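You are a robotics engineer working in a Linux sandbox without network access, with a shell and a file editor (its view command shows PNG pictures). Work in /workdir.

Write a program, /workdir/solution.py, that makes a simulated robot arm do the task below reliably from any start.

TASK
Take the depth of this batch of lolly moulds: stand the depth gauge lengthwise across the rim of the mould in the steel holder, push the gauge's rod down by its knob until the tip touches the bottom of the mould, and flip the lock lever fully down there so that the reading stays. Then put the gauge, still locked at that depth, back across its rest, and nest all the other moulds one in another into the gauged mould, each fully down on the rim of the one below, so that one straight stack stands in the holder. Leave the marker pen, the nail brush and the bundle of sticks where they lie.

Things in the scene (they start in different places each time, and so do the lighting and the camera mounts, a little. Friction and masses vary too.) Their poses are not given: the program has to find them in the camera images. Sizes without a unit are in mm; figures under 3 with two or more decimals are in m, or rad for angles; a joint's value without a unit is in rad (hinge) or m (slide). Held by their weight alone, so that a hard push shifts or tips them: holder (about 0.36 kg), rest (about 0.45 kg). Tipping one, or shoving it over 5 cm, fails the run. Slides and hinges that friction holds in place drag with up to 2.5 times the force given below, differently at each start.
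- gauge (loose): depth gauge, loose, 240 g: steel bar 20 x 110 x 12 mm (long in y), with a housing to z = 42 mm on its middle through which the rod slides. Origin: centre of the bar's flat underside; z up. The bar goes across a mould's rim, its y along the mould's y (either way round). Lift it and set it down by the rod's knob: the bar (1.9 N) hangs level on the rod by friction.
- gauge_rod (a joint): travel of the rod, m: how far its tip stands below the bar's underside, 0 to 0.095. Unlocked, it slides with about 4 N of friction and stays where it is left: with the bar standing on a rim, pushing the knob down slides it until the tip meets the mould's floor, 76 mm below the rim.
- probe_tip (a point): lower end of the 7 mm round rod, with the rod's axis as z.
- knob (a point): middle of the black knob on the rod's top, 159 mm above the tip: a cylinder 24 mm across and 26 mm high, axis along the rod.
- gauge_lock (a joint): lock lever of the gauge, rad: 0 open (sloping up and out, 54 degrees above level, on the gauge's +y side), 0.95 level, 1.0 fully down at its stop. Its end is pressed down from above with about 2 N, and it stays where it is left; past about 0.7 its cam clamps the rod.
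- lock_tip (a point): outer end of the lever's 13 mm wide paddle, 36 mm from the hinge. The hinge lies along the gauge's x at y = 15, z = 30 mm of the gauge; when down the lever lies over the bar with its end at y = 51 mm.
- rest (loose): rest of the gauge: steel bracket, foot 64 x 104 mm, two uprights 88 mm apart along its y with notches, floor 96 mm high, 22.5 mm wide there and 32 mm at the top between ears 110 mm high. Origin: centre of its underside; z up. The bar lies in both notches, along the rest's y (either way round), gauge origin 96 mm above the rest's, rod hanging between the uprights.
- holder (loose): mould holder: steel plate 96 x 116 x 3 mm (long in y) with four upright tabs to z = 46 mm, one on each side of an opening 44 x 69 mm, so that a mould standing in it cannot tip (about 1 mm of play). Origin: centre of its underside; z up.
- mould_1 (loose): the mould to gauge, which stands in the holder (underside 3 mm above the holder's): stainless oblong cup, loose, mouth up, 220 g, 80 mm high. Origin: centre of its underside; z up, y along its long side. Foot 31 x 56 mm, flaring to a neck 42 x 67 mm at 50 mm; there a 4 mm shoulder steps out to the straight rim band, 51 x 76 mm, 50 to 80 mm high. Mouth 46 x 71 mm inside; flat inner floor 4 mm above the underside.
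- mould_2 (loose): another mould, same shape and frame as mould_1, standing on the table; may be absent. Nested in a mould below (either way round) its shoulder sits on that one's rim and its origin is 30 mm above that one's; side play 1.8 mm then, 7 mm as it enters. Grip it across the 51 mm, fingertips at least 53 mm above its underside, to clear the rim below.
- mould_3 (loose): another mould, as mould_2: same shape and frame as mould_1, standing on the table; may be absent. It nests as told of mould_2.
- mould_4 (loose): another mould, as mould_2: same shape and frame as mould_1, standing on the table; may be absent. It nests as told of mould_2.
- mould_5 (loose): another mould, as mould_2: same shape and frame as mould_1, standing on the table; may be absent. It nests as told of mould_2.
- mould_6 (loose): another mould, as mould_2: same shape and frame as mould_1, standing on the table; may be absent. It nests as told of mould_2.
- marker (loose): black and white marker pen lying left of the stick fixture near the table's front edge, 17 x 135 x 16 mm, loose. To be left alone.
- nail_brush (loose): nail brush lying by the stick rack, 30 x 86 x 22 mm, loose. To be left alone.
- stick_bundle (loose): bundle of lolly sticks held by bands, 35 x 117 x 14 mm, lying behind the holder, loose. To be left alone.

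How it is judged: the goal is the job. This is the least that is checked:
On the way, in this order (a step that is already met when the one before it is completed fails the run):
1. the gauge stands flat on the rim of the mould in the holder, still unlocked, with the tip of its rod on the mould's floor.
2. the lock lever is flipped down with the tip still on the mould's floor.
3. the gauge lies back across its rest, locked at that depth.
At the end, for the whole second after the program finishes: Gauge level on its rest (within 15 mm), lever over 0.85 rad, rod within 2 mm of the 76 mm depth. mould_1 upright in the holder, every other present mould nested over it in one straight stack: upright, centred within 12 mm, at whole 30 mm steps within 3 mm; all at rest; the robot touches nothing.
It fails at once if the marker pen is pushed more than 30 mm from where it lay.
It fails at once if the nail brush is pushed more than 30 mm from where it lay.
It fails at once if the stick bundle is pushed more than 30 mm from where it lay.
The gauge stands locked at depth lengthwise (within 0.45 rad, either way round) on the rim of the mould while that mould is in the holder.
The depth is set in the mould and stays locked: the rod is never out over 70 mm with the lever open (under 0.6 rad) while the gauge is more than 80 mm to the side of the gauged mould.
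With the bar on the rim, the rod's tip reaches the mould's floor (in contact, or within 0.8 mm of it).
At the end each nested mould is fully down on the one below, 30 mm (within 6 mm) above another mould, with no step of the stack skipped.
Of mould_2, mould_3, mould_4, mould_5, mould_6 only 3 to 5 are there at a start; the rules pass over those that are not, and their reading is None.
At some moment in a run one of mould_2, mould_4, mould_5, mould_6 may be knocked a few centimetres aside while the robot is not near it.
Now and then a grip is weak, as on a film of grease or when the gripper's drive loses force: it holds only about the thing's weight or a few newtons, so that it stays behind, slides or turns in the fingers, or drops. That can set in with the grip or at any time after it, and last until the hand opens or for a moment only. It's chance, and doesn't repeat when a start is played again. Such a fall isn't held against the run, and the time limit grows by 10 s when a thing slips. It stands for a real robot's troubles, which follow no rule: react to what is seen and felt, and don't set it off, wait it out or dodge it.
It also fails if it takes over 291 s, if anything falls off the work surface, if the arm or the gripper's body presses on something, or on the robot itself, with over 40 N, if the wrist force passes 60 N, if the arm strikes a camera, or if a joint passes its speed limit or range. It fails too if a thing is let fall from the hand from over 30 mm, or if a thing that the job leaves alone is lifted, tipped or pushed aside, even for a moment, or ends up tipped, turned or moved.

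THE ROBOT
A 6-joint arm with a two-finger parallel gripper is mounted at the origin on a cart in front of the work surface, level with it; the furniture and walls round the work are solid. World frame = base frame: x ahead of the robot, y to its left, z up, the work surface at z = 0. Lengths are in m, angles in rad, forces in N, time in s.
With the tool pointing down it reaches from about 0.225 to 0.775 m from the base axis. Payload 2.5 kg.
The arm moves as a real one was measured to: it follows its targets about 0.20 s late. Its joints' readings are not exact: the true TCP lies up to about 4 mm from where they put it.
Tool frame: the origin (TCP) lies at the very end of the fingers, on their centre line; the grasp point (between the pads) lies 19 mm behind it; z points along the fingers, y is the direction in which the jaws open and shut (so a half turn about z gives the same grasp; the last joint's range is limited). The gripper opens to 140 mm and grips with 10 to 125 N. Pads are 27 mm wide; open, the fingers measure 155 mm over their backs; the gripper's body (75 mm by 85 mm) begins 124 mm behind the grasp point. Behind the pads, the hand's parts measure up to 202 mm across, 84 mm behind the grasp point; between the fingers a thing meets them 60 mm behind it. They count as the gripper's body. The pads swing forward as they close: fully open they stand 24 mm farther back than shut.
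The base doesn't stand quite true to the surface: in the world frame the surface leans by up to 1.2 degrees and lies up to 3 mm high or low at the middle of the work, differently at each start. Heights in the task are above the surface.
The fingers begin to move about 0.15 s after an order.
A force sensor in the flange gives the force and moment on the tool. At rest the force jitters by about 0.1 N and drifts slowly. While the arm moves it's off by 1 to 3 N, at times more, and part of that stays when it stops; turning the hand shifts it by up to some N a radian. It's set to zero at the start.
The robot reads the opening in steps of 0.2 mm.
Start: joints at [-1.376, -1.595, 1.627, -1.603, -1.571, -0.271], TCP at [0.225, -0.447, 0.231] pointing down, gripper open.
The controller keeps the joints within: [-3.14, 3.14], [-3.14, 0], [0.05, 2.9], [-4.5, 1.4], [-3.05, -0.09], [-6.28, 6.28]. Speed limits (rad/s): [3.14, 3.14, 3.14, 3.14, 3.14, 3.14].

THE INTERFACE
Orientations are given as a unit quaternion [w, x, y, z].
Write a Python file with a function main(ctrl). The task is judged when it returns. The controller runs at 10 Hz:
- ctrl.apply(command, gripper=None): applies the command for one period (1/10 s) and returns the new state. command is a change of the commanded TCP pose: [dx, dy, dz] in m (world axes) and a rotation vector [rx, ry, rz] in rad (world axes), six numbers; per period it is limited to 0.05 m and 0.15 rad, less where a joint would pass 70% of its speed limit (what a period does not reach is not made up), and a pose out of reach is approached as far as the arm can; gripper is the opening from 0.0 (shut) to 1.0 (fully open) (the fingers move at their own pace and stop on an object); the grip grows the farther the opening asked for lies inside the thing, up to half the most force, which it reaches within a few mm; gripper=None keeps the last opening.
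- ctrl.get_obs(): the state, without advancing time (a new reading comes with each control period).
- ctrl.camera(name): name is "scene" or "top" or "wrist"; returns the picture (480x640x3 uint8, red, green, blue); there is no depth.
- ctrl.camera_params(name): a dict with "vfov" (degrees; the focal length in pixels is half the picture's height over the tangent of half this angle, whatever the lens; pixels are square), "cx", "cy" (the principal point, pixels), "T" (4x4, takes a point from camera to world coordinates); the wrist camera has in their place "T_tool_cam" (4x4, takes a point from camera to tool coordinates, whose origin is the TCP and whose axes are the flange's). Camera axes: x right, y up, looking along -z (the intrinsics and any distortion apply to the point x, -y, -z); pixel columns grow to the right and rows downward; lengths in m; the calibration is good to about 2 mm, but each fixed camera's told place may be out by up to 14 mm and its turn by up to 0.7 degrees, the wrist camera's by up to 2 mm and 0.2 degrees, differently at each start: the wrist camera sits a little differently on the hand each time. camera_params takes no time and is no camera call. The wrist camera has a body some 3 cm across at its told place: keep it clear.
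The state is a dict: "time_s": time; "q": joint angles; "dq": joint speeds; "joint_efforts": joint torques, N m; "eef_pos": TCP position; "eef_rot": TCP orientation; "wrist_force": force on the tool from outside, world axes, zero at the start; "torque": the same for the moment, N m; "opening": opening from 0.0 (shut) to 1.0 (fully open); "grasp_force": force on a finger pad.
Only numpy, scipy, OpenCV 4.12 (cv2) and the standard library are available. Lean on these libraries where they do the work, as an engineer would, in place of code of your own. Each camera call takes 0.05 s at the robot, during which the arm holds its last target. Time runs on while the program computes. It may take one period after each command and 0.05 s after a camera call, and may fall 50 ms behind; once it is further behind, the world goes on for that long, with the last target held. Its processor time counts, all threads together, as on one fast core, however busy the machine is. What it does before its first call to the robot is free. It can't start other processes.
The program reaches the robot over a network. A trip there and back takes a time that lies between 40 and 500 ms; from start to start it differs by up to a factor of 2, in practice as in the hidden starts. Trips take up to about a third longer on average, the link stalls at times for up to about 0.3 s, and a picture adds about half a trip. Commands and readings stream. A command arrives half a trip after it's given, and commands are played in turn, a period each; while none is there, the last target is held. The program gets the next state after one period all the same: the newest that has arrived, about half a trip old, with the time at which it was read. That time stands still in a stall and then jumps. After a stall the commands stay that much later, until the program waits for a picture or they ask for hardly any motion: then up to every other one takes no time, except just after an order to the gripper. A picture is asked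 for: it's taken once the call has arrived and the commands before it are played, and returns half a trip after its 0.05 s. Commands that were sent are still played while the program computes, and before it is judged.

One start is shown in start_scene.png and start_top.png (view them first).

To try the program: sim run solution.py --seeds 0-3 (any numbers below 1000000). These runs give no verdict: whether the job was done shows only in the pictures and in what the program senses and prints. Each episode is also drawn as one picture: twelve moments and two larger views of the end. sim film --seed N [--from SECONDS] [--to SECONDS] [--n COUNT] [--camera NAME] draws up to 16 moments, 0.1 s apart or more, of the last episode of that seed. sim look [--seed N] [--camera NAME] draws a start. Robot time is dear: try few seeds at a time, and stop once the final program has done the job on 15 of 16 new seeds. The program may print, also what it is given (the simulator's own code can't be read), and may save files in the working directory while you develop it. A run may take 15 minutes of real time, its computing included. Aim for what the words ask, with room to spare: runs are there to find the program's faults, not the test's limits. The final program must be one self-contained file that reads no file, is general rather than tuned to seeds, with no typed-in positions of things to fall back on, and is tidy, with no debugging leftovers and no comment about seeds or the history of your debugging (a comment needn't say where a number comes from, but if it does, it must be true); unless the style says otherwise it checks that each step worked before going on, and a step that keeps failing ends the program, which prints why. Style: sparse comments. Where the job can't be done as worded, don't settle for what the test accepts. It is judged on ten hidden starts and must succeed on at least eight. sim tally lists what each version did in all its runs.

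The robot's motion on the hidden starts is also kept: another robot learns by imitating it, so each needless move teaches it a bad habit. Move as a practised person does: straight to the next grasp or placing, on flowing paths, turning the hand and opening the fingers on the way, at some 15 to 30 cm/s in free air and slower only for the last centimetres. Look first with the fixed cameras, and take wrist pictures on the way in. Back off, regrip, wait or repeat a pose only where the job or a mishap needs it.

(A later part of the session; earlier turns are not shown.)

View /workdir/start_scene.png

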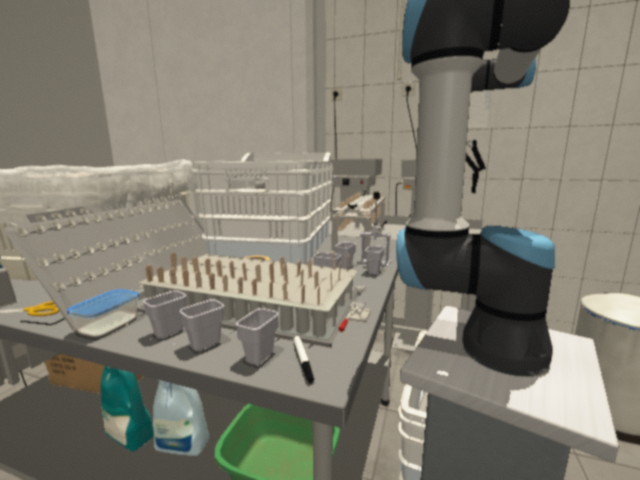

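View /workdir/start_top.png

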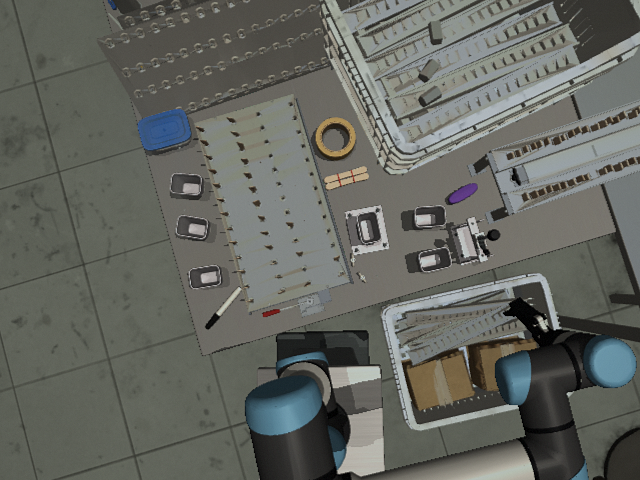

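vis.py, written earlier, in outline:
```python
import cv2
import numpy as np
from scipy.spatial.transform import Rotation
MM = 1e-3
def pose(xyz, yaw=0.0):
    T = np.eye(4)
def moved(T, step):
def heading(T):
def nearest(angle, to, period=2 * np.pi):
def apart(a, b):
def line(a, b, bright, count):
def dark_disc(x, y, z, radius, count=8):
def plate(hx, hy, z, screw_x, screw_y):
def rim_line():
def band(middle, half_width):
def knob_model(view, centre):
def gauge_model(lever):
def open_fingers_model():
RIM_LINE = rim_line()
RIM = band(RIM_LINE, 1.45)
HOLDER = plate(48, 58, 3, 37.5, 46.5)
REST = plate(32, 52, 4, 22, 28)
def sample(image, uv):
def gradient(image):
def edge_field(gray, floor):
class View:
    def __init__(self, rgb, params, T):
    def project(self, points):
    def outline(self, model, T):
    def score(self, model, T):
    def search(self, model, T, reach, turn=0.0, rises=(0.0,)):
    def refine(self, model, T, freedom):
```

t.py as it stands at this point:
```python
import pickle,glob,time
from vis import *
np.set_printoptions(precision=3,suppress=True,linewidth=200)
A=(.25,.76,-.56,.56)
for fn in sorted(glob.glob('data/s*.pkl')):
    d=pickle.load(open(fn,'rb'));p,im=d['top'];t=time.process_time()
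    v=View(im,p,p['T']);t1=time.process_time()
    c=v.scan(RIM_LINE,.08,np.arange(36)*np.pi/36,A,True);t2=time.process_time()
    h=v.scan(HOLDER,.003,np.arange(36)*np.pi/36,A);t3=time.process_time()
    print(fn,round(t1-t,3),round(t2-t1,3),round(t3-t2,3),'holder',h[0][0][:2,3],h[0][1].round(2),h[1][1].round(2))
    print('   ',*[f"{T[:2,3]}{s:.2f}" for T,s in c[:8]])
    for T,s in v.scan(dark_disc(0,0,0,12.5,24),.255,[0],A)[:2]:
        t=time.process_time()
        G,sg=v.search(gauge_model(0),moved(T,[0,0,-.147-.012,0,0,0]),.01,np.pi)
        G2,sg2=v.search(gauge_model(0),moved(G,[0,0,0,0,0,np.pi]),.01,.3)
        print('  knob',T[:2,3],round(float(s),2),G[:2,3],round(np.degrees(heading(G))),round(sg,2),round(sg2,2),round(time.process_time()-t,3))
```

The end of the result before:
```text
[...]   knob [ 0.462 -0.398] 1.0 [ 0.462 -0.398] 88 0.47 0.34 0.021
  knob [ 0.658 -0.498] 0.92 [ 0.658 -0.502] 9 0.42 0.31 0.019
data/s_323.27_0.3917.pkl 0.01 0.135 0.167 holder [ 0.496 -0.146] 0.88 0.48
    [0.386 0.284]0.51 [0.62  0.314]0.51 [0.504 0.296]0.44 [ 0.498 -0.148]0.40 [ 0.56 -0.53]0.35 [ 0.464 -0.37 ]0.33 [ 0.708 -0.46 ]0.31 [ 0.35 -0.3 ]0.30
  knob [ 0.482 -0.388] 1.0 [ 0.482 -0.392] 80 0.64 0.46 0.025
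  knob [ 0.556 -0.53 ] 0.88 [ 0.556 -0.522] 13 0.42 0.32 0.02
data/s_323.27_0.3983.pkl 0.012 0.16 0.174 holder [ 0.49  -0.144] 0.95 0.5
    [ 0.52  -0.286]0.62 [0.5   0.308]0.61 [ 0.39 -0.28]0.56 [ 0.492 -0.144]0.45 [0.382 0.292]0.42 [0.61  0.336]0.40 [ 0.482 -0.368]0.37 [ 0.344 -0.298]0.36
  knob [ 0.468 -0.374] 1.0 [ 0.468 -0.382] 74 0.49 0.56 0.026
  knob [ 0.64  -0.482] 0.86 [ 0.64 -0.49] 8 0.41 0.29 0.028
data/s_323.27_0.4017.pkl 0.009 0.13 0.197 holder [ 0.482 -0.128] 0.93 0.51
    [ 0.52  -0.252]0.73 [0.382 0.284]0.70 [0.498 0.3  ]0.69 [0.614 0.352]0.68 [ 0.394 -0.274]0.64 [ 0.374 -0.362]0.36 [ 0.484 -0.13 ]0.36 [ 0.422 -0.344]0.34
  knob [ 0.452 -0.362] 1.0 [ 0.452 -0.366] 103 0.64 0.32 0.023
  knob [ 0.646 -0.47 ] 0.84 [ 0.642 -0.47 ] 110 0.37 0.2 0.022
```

```bash
cd /workdir; cat > t.py <<'E'
import pickle,glob,time
from vis import *
A=(.25,.76,-.56,.56);rows=[]
for fn in sorted(glob.glob('data/s*.pkl'))[1:9]:
    d=pickle.load(open(fn,'rb'));p,im=d['top'];v=View(im,p,p['T'])
    c=v.scan(RIM_LINE,.08,np.arange(36)*np.pi/36,A,True);r=[]
    for T,s in c[:8]:
        a=np.arange(-.05,.05,.0004);x,y=np.meshgrid(a,a);W=np.dstack([x,y,0*x])@T[:3,:3].T+T[:3,3]
        g=cv2.cvtColor(cv2.remap(v.gray,v.project(W).astype('f'),None,cv2.INTER_NEAREST).astype('u1'),cv2.COLOR_GRAY2BGR)
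        for q in RIM_LINE: cv2.circle(g,tuple(((q[:2]+.05)/.0004).round().astype(int)),1,(0,0,255),-1)
        cv2.putText(g,f'{s:.2f}',(5,15),0,.5,(0,255,0));r.append(g)
    rows.append(np.hstack(r))
cv2.imwrite('m.png',np.vstack(rows))
E
python3 t.py
```

View /workdir/m.png

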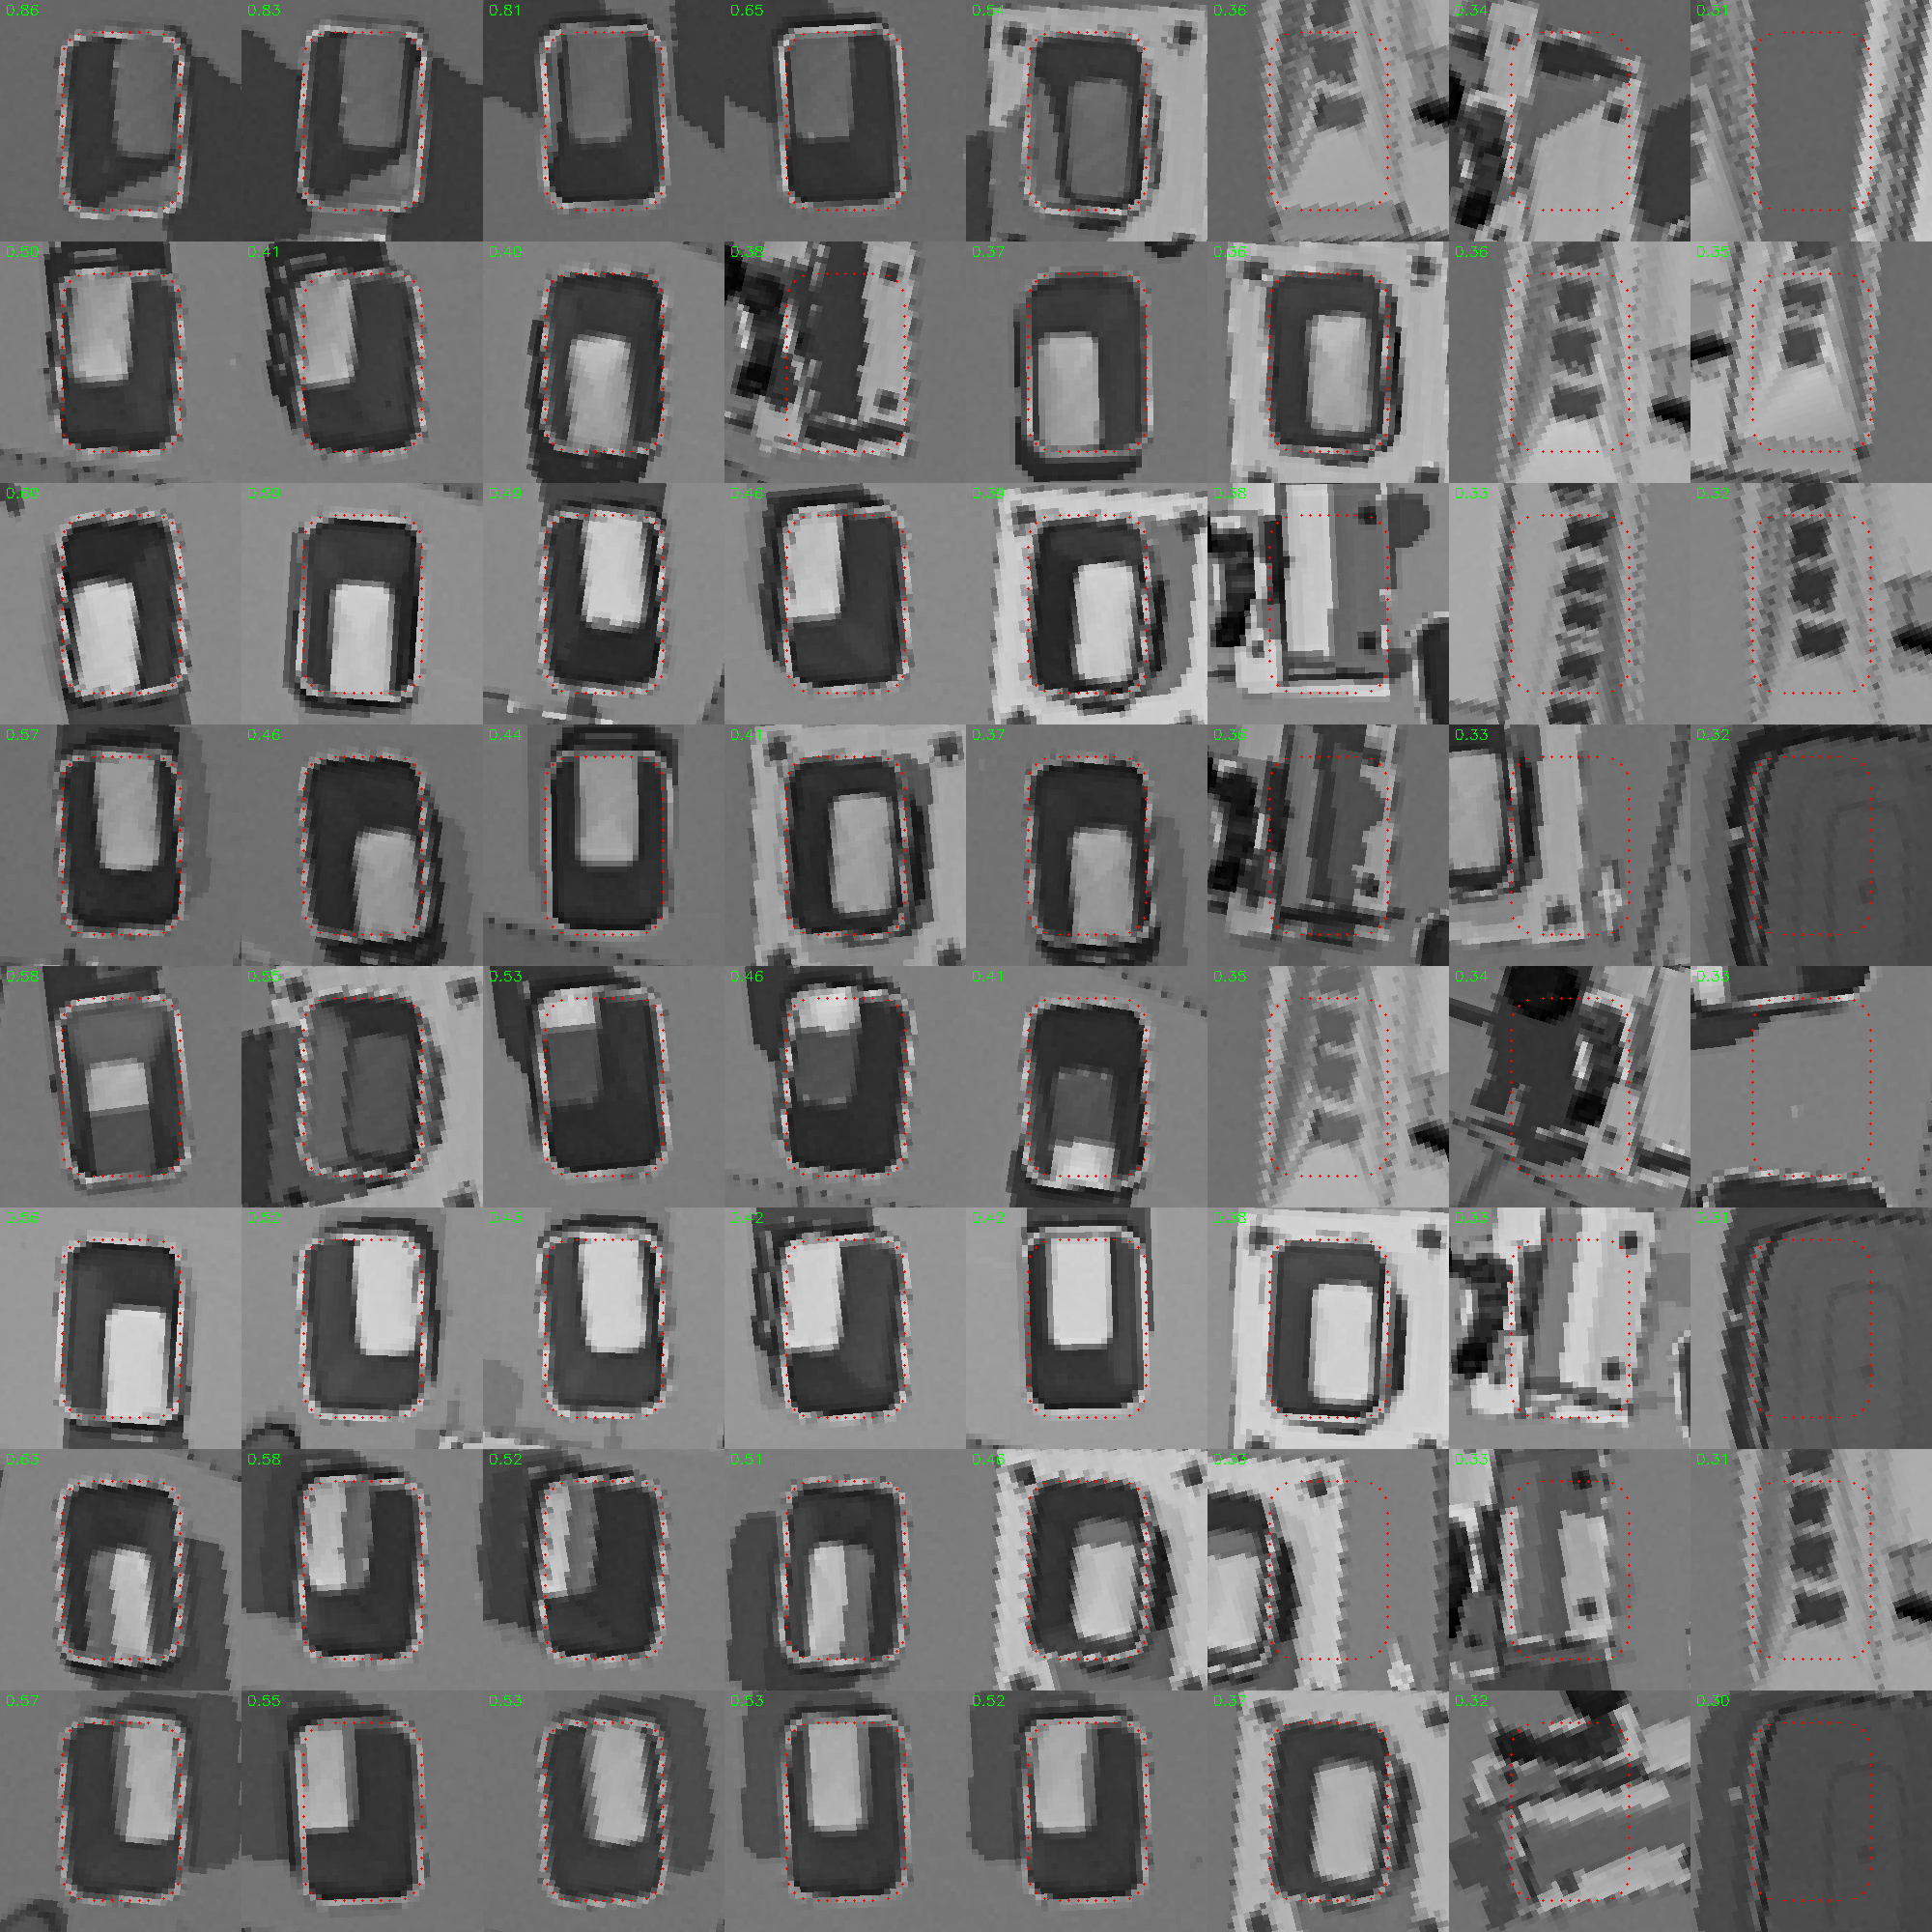

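```bash
cd /workdir; cat > t.py <<'E'
import pickle,glob,time
from vis import *
np.set_printoptions(precision=2,suppress=True,linewidth=200)
A=(.25,.76,-.56,.56)
M=band(RIM_LINE,1.6)[:len(RIM_LINE)]
def ridge(v,T):
    at,uv,n=v.outline(RIM_LINE,T);L=np.log(v.gray+30)
    pr=sample(L,uv[:,None]+np.arange(-2,2.1,.5)[:,None]*n[:,None])
    c=pr[:,3:6].max(1)
    return np.clip((c-pr[:,:2].min(1))/.25,0,1).mean(),np.clip((c-np.maximum(pr[:,:2].min(1),pr[:,-2:].min(1)))/.08,0,1).mean()
for fn in sorted(glob.glob('data/s*.pkl')):
    d=pickle.load(open(fn,'rb'));p,im=d['top'];v=View(im,p,p['T'])
    c=v.scan(M,.08,np.arange(36)*np.pi/36,A)
    print('   ',*[f"{T[:2,3]}{s:.2f}/{ridge(v,T)[0]:.2f}/{ridge(v,T)[1]:.2f}" for T,s in c[:8]])
E
python3 t.py
```

```text
    [ 0.5  -0.16]0.97/0.99/0.71 [ 0.41 -0.29]0.93/0.96/0.85 [0.41 0.29]0.80/0.88/0.66 [ 0.54 -0.28]0.79/0.87/0.76 [ 0.27 -0.5 ]0.78/0.85/0.34 [0.52 0.3 ]0.78/0.79/0.68 [0.63 0.32]0.70/0.76/0.72 [ 0.75 -0.25]0.62/0.68/0.19
    [0.48 0.3 ]1.00/1.00/0.93 [ 0.47 -0.14]0.99/0.99/0.70 [0.37 0.26]0.94/0.96/0.98 [ 0.4  -0.29]0.91/0.94/1.00 [ 0.51 -0.27]0.86/0.94/0.99 [ 0.55 -0.37]0.73/0.77/0.04 [ 0.26 -0.51]0.72/0.85/0.23 [ 0.73 -0.25]0.70/0.74/0.26
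    [ 0.48 -0.17]0.92/0.97/0.45 [0.38 0.26]0.84/0.88/0.58 [ 0.53 -0.3 ]0.83/0.85/0.65 [ 0.27 -0.52]0.74/0.81/0.31 [0.5 0.3]0.70/0.86/0.62 [ 0.43 -0.4 ]0.68/0.72/0.26 [ 0.74 -0.26]0.64/0.69/0.19 [ 0.27 -0.26]0.63/0.68/0.33
    [ 0.5  -0.15]0.97/0.97/0.43 [0.38 0.27]0.82/0.88/0.75 [ 0.53 -0.28]0.77/0.88/0.74 [ 0.27 -0.49]0.74/0.83/0.33 [ 0.4  -0.29]0.71/0.87/0.65 [ 0.31 -0.51]0.67/0.74/0.14 [ 0.74 -0.25]0.64/0.69/0.24 [0.63 0.33]0.63/0.73/0.57
    [ 0.47 -0.16]0.99/0.98/0.53 [ 0.42 -0.28]0.84/0.89/0.71 [ 0.28 -0.5 ]0.83/0.89/0.37 [0.63 0.31]0.82/0.83/0.56 [0.39 0.29]0.80/0.87/0.74 [0.51 0.29]0.78/0.88/0.58 [ 0.48 -0.37]0.67/0.80/0.50 [ 0.74 -0.25]0.66/0.69/0.09
    [ 0.49 -0.16]0.92/0.98/0.78 [ 0.42 -0.29]0.92/0.97/0.77 [0.4  0.29]0.86/0.89/0.74 [0.64 0.32]0.83/0.85/0.78 [0.51 0.32]0.78/0.86/0.70 [ 0.75 -0.24]0.77/0.75/0.20 [ 0.29 -0.49]0.73/0.81/0.36 [0.39 0.21]0.61/0.75/0.22
    [ 0.46 -0.16]0.97/0.99/0.56 [0.51 0.28]0.84/0.88/0.75 [0.39 0.26]0.82/0.88/0.34 [ 0.41 -0.29]0.80/0.88/0.67 [ 0.27 -0.51]0.73/0.87/0.31 [ 0.37 -0.47]0.67/0.68/0.11 [ 0.74 -0.26]0.61/0.64/0.13 [ 0.73 -0.07]0.57/0.63/0.15
    [ 0.49 -0.15]0.97/0.98/0.44 [0.41 0.28]0.92/0.92/0.83 [ 0.28 -0.5 ]0.76/0.85/0.33 [ 0.42 -0.28]0.74/0.93/0.78 [0.59 0.29]0.67/0.84/0.24 [ 0.76 -0.24]0.67/0.70/0.24 [0.52 0.31]0.66/0.79/0.70 [0.63 0.31]0.65/0.80/0.65
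    [ 0.47 -0.16]0.97/0.99/0.46 [ 0.42 -0.3 ]0.88/0.90/0.85 [0.4  0.26]0.81/0.89/0.75 [ 0.27 -0.51]0.78/0.82/0.36 [0.62 0.33]0.67/0.74/0.67 [ 0.53 -0.3 ]0.66/0.80/0.65 [ 0.74 -0.25]0.61/0.67/0.16 [0.51 0.29]0.61/0.74/0.70
    [ 0.5  -0.15]0.84/0.89/0.47 [0.39 0.28]0.78/0.86/0.81 [0.5 0.3]0.78/0.83/0.61 [ 0.26 -0.49]0.75/0.82/0.23 [ 0.74 -0.24]0.63/0.72/0.21 [ 0.47 -0.34]0.62/0.73/0.14 [ 0.45 -0.08]0.62/0.64/0.24 [ 0.32 -0.51]0.62/0.68/0.10
    [ 0.49 -0.14]0.98/0.99/0.58 [ 0.39 -0.28]0.85/0.90/0.79 [0.38 0.29]0.80/0.88/0.61 [ 0.52 -0.29]0.77/0.88/0.73 [ 0.25 -0.49]0.73/0.87/0.26 [0.49 0.28]0.73/0.68/0.08 [0.59 0.31]0.73/0.70/0.05 [ 0.72 -0.24]0.64/0.63/0.12
    [0.38 0.28]0.93/0.95/0.91 [ 0.48 -0.13]0.91/0.92/0.43 [ 0.52 -0.25]0.82/0.89/0.84 [ 0.39 -0.27]0.76/0.89/0.81 [0.5 0.3]0.73/0.85/0.83 [ 0.25 -0.48]0.72/0.79/0.14 [ 0.73 -0.23]0.71/0.76/0.27 [0.6  0.33]0.61/0.69/0.21
```

```bash
cd /workdir; cat >> vis.py <<'E'

    def rim_likeness(self, T):
        """How much of a thin bright ring round a darker mouth shows near T in a distant view."""
        ticks = np.arange(-2, 3) * MM
        shifts = np.stack(np.meshgrid(ticks, ticks, [0.0]), -1).reshape(-1, 1, 1, 3)
        across = np.array([-5, -3, -1, 0, 1, 3, 5])[:, None] * MM
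        best = 0.0
        for turn in (-0.04, 0, 0.04):
            R = moved(T, [0, 0, 0, 0, 0, turn])[:3, :3]
            points = (RIM_LINE[:, None, :3] + across * RIM_LINE[:, None, 3:]) @ R.T + T[:3, 3]
            level = np.log(sample(self.gray, self.project(points + shifts)) + 30)
            inside, rim, outside = level[..., :2].min(2), level[..., 2:5].max(2), level[..., 5:].min(2)
            step = np.clip((rim - inside) / 0.3, 0, 1)
            ridge = np.clip((rim - outside) / 0.06, 0, 1)
            best = max(best, (step * ridge).mean(1).max())
        return best
E
cat > t.py <<'E'
import pickle,glob,time
from vis import *
np.set_printoptions(precision=2,suppress=True,linewidth=200)
A=(.25,.76,-.56,.56)
for fn in sorted(glob.glob('data/s*.pkl')):
    d=pickle.load(open(fn,'rb'));p,im=d['top'];v=View(im,p,p['T'])
    c=v.scan(RIM_LINE,.08,np.arange(36)*np.pi/36,A,True);t=time.process_time()
    c=sorted([(v.rim_likeness(T),s,T) for T,s in c],key=lambda a:-a[0])
    print(round(time.process_time()-t,2),*[f"{T[:2,3]}{l:.2f}/{s:.2f}" for l,s,T in c[:8]])
E
python3 t.py
```

```text
0.05 [ 0.41 -0.29]0.87/0.55 [ 0.54 -0.28]0.81/0.49 [ 0.5  -0.16]0.79/0.61 [0.41 0.29]0.74/0.43 [0.52 0.3 ]0.74/0.50 [0.63 0.32]0.70/0.46 [ 0.46 -0.37]0.51/0.35 [ 0.36 -0.31]0.40/0.31
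0.05 [0.48 0.3 ]0.97/0.65 [0.37 0.26]0.94/0.81 [ 0.4  -0.29]0.93/0.83 [ 0.51 -0.27]0.93/0.86 [ 0.47 -0.14]0.73/0.54 [ 0.7  -0.49]0.54/0.31 [ 0.45 -0.37]0.46/0.34 [ 0.54 -0.52]0.42/0.36
0.05 [0.51 0.3 ]0.68/0.50 [0.38 0.26]0.65/0.40 [ 0.53 -0.3 ]0.64/0.37 [0.63 0.32]0.60/0.41 [ 0.48 -0.17]0.54/0.36 [ 0.56 -0.55]0.53/0.36 [ 0.43 -0.38]0.49/0.38 [ 0.72 -0.5 ]0.47/0.32
0.05 [ 0.53 -0.28]0.79/0.60 [0.38 0.27]0.78/0.59 [ 0.4  -0.29]0.76/0.49 [0.63 0.33]0.63/0.46 [ 0.5  -0.15]0.50/0.39 [ 0.43 -0.36]0.48/0.38 [ 0.67 -0.55]0.45/0.33 [ 0.37 -0.46]0.36/0.29
0.06 [ 0.42 -0.28]0.76/0.57 [0.39 0.29]0.75/0.44 [0.63 0.31]0.71/0.46 [0.51 0.29]0.62/0.37 [ 0.47 -0.16]0.61/0.41 [ 0.46 -0.36]0.58/0.36 [ 0.57 -0.54]0.41/0.32 [ 0.36 -0.31]0.36/0.31
0.05 [ 0.42 -0.29]0.84/0.58 [0.64 0.33]0.81/0.53 [ 0.49 -0.16]0.80/0.55 [0.51 0.32]0.79/0.46 [0.4  0.29]0.74/0.41 [ 0.43 -0.41]0.49/0.34 [ 0.57 -0.54]0.45/0.35 [ 0.39 -0.46]0.40/0.31
0.05 [0.51 0.28]0.79/0.56 [ 0.41 -0.3 ]0.71/0.43 [ 0.53 -0.3 ]0.71/0.52 [0.62 0.31]0.66/0.42 [ 0.46 -0.16]0.66/0.38 [0.39 0.27]0.62/0.42 [ 0.43 -0.38]0.48/0.33 [0.74 0.34]0.35/0.31
0.05 [0.41 0.28]0.88/0.63 [ 0.42 -0.28]0.87/0.51 [0.63 0.31]0.74/0.52 [0.52 0.31]0.72/0.58 [ 0.49 -0.15]0.50/0.46 [ 0.58 -0.53]0.41/0.31 [ 0.47 -0.36]0.38/0.33 [ 0.48 -0.41]0.35/0.29
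0.05 [ 0.42 -0.3 ]0.87/0.53 [0.4  0.26]0.78/0.53 [0.51 0.29]0.75/0.52 [0.62 0.33]0.71/0.55 [ 0.53 -0.3 ]0.69/0.57 [ 0.47 -0.16]0.51/0.37 [ 0.44 -0.4 ]0.42/0.32 [0.74 0.34]0.34/0.30
0.05 [0.39 0.28]0.76/0.51 [0.62 0.31]0.68/0.51 [0.5 0.3]0.68/0.44 [ 0.5  -0.15]0.56/0.40 [ 0.56 -0.53]0.43/0.35 [ 0.46 -0.37]0.43/0.33 [ 0.71 -0.46]0.43/0.31 [ 0.66 -0.47]0.39/0.29
0.05 [ 0.39 -0.28]0.85/0.56 [ 0.52 -0.29]0.83/0.62 [0.5  0.31]0.80/0.61 [0.38 0.29]0.72/0.42 [0.61 0.34]0.67/0.40 [ 0.49 -0.14]0.62/0.45 [ 0.48 -0.37]0.46/0.37 [ 0.34 -0.3 ]0.44/0.36
0.04 [0.38 0.28]0.94/0.70 [ 0.52 -0.25]0.84/0.73 [ 0.39 -0.27]0.83/0.64 [0.5 0.3]0.82/0.69 [0.61 0.35]0.74/0.68 [ 0.48 -0.13]0.55/0.36 [ 0.37 -0.36]0.46/0.36 [ 0.7  -0.45]0.46/0.31
```

```bash
cd /workdir; python3 - <<'E'
s=open('vis.py').read()
s=s.replace('''            best = max(best, (step * ridge).mean(1).max())
        return best
''','''            best = max(best, *zip((step * ridge).mean(1), np.median(rim, 1)))
        x, y = np.meshgrid(np.linspace(-19, 19, 9) * MM, np.linspace(-31, 31, 13) * MM)
        mouth = np.log(sample(self.gray, self.project(np.dstack([x, y, 0 * x]) @ T[:3, :3].T + T[:3, 3])) + 30)
        return best[0] * np.clip((best[1] - np.percentile(mouth, 45)) / 0.45, 0, 1)
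''').replace("best = 0.0\n        for turn","best = 0.0, 0.0\n        for turn")
open('vis.py','w').write(s)
E
python3 t.py
```

```text
0.06 [0.41 0.29]0.74/0.43 [0.52 0.3 ]0.74/0.50 [ 0.41 -0.29]0.74/0.55 [0.63 0.32]0.70/0.46 [ 0.5  -0.16]0.70/0.61 [ 0.54 -0.28]0.67/0.49 [ 0.56 -0.54]0.21/0.34 [ 0.46 -0.37]0.07/0.35
0.05 [0.48 0.3 ]0.97/0.65 [0.37 0.26]0.94/0.81 [ 0.4  -0.29]0.93/0.83 [ 0.51 -0.27]0.93/0.86 [ 0.47 -0.14]0.73/0.54 [ 0.45 -0.37]0.37/0.34 [ 0.7  -0.49]0.33/0.31 [ 0.35 -0.29]0.31/0.31
0.05 [0.51 0.3 ]0.68/0.50 [0.38 0.26]0.65/0.40 [ 0.53 -0.3 ]0.64/0.37 [0.63 0.32]0.60/0.41 [ 0.48 -0.17]0.54/0.36 [ 0.43 -0.38]0.49/0.38 [ 0.56 -0.55]0.34/0.36 [ 0.72 -0.5 ]0.28/0.32
0.05 [ 0.53 -0.28]0.79/0.60 [0.38 0.27]0.78/0.59 [ 0.4  -0.29]0.76/0.49 [0.63 0.33]0.63/0.46 [ 0.5  -0.15]0.50/0.39 [ 0.43 -0.36]0.31/0.38 [ 0.67 -0.55]0.26/0.33 [ 0.37 -0.46]0.20/0.29
0.05 [ 0.42 -0.28]0.76/0.57 [0.39 0.29]0.75/0.44 [0.63 0.31]0.71/0.46 [0.51 0.29]0.62/0.37 [ 0.47 -0.16]0.61/0.41 [ 0.46 -0.36]0.35/0.36 [ 0.57 -0.54]0.23/0.32 [ 0.36 -0.31]0.08/0.31
0.04 [0.64 0.33]0.81/0.53 [ 0.49 -0.16]0.80/0.55 [0.51 0.32]0.79/0.46 [0.4  0.29]0.74/0.41 [ 0.42 -0.29]0.73/0.58 [ 0.43 -0.41]0.49/0.34 [ 0.57 -0.54]0.28/0.35 [ 0.31 -0.42]0.08/0.31
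0.04 [0.51 0.28]0.79/0.56 [ 0.41 -0.3 ]0.71/0.43 [ 0.53 -0.3 ]0.71/0.52 [0.62 0.31]0.66/0.42 [ 0.46 -0.16]0.66/0.38 [0.39 0.27]0.62/0.42 [ 0.43 -0.38]0.33/0.33 [ 0.32 -0.5 ]0.27/0.29
0.05 [0.41 0.28]0.88/0.63 [ 0.42 -0.28]0.87/0.51 [0.63 0.31]0.74/0.52 [0.52 0.31]0.72/0.58 [ 0.49 -0.15]0.50/0.46 [ 0.48 -0.41]0.30/0.29 [ 0.58 -0.53]0.24/0.31 [ 0.38 -0.39]0.11/0.29
0.04 [ 0.42 -0.3 ]0.87/0.53 [0.4  0.26]0.78/0.53 [0.51 0.29]0.75/0.52 [0.62 0.33]0.71/0.55 [ 0.53 -0.3 ]0.69/0.57 [ 0.47 -0.16]0.51/0.37 [ 0.44 -0.4 ]0.15/0.32 [ 0.34 -0.51]0.07/0.27
0.05 [0.39 0.28]0.65/0.51 [0.62 0.31]0.62/0.51 [0.5 0.3]0.58/0.44 [ 0.5  -0.15]0.56/0.40 [ 0.46 -0.37]0.38/0.33 [ 0.25 -0.51]0.36/0.28 [ 0.56 -0.53]0.29/0.35 [ 0.71 -0.46]0.24/0.31
0.04 [ 0.39 -0.28]0.85/0.56 [ 0.52 -0.29]0.83/0.62 [0.5  0.31]0.80/0.61 [0.38 0.29]0.72/0.42 [0.61 0.34]0.67/0.40 [ 0.49 -0.14]0.62/0.45 [ 0.48 -0.37]0.46/0.37 [ 0.25 -0.52]0.43/0.32
0.05 [0.38 0.28]0.94/0.70 [ 0.52 -0.25]0.84/0.73 [ 0.39 -0.27]0.83/0.64 [0.5 0.3]0.80/0.69 [0.61 0.35]0.74/0.68 [ 0.48 -0.13]0.55/0.36 [ 0.55 -0.52]0.26/0.33 [ 0.7  -0.45]0.24/0.31
```

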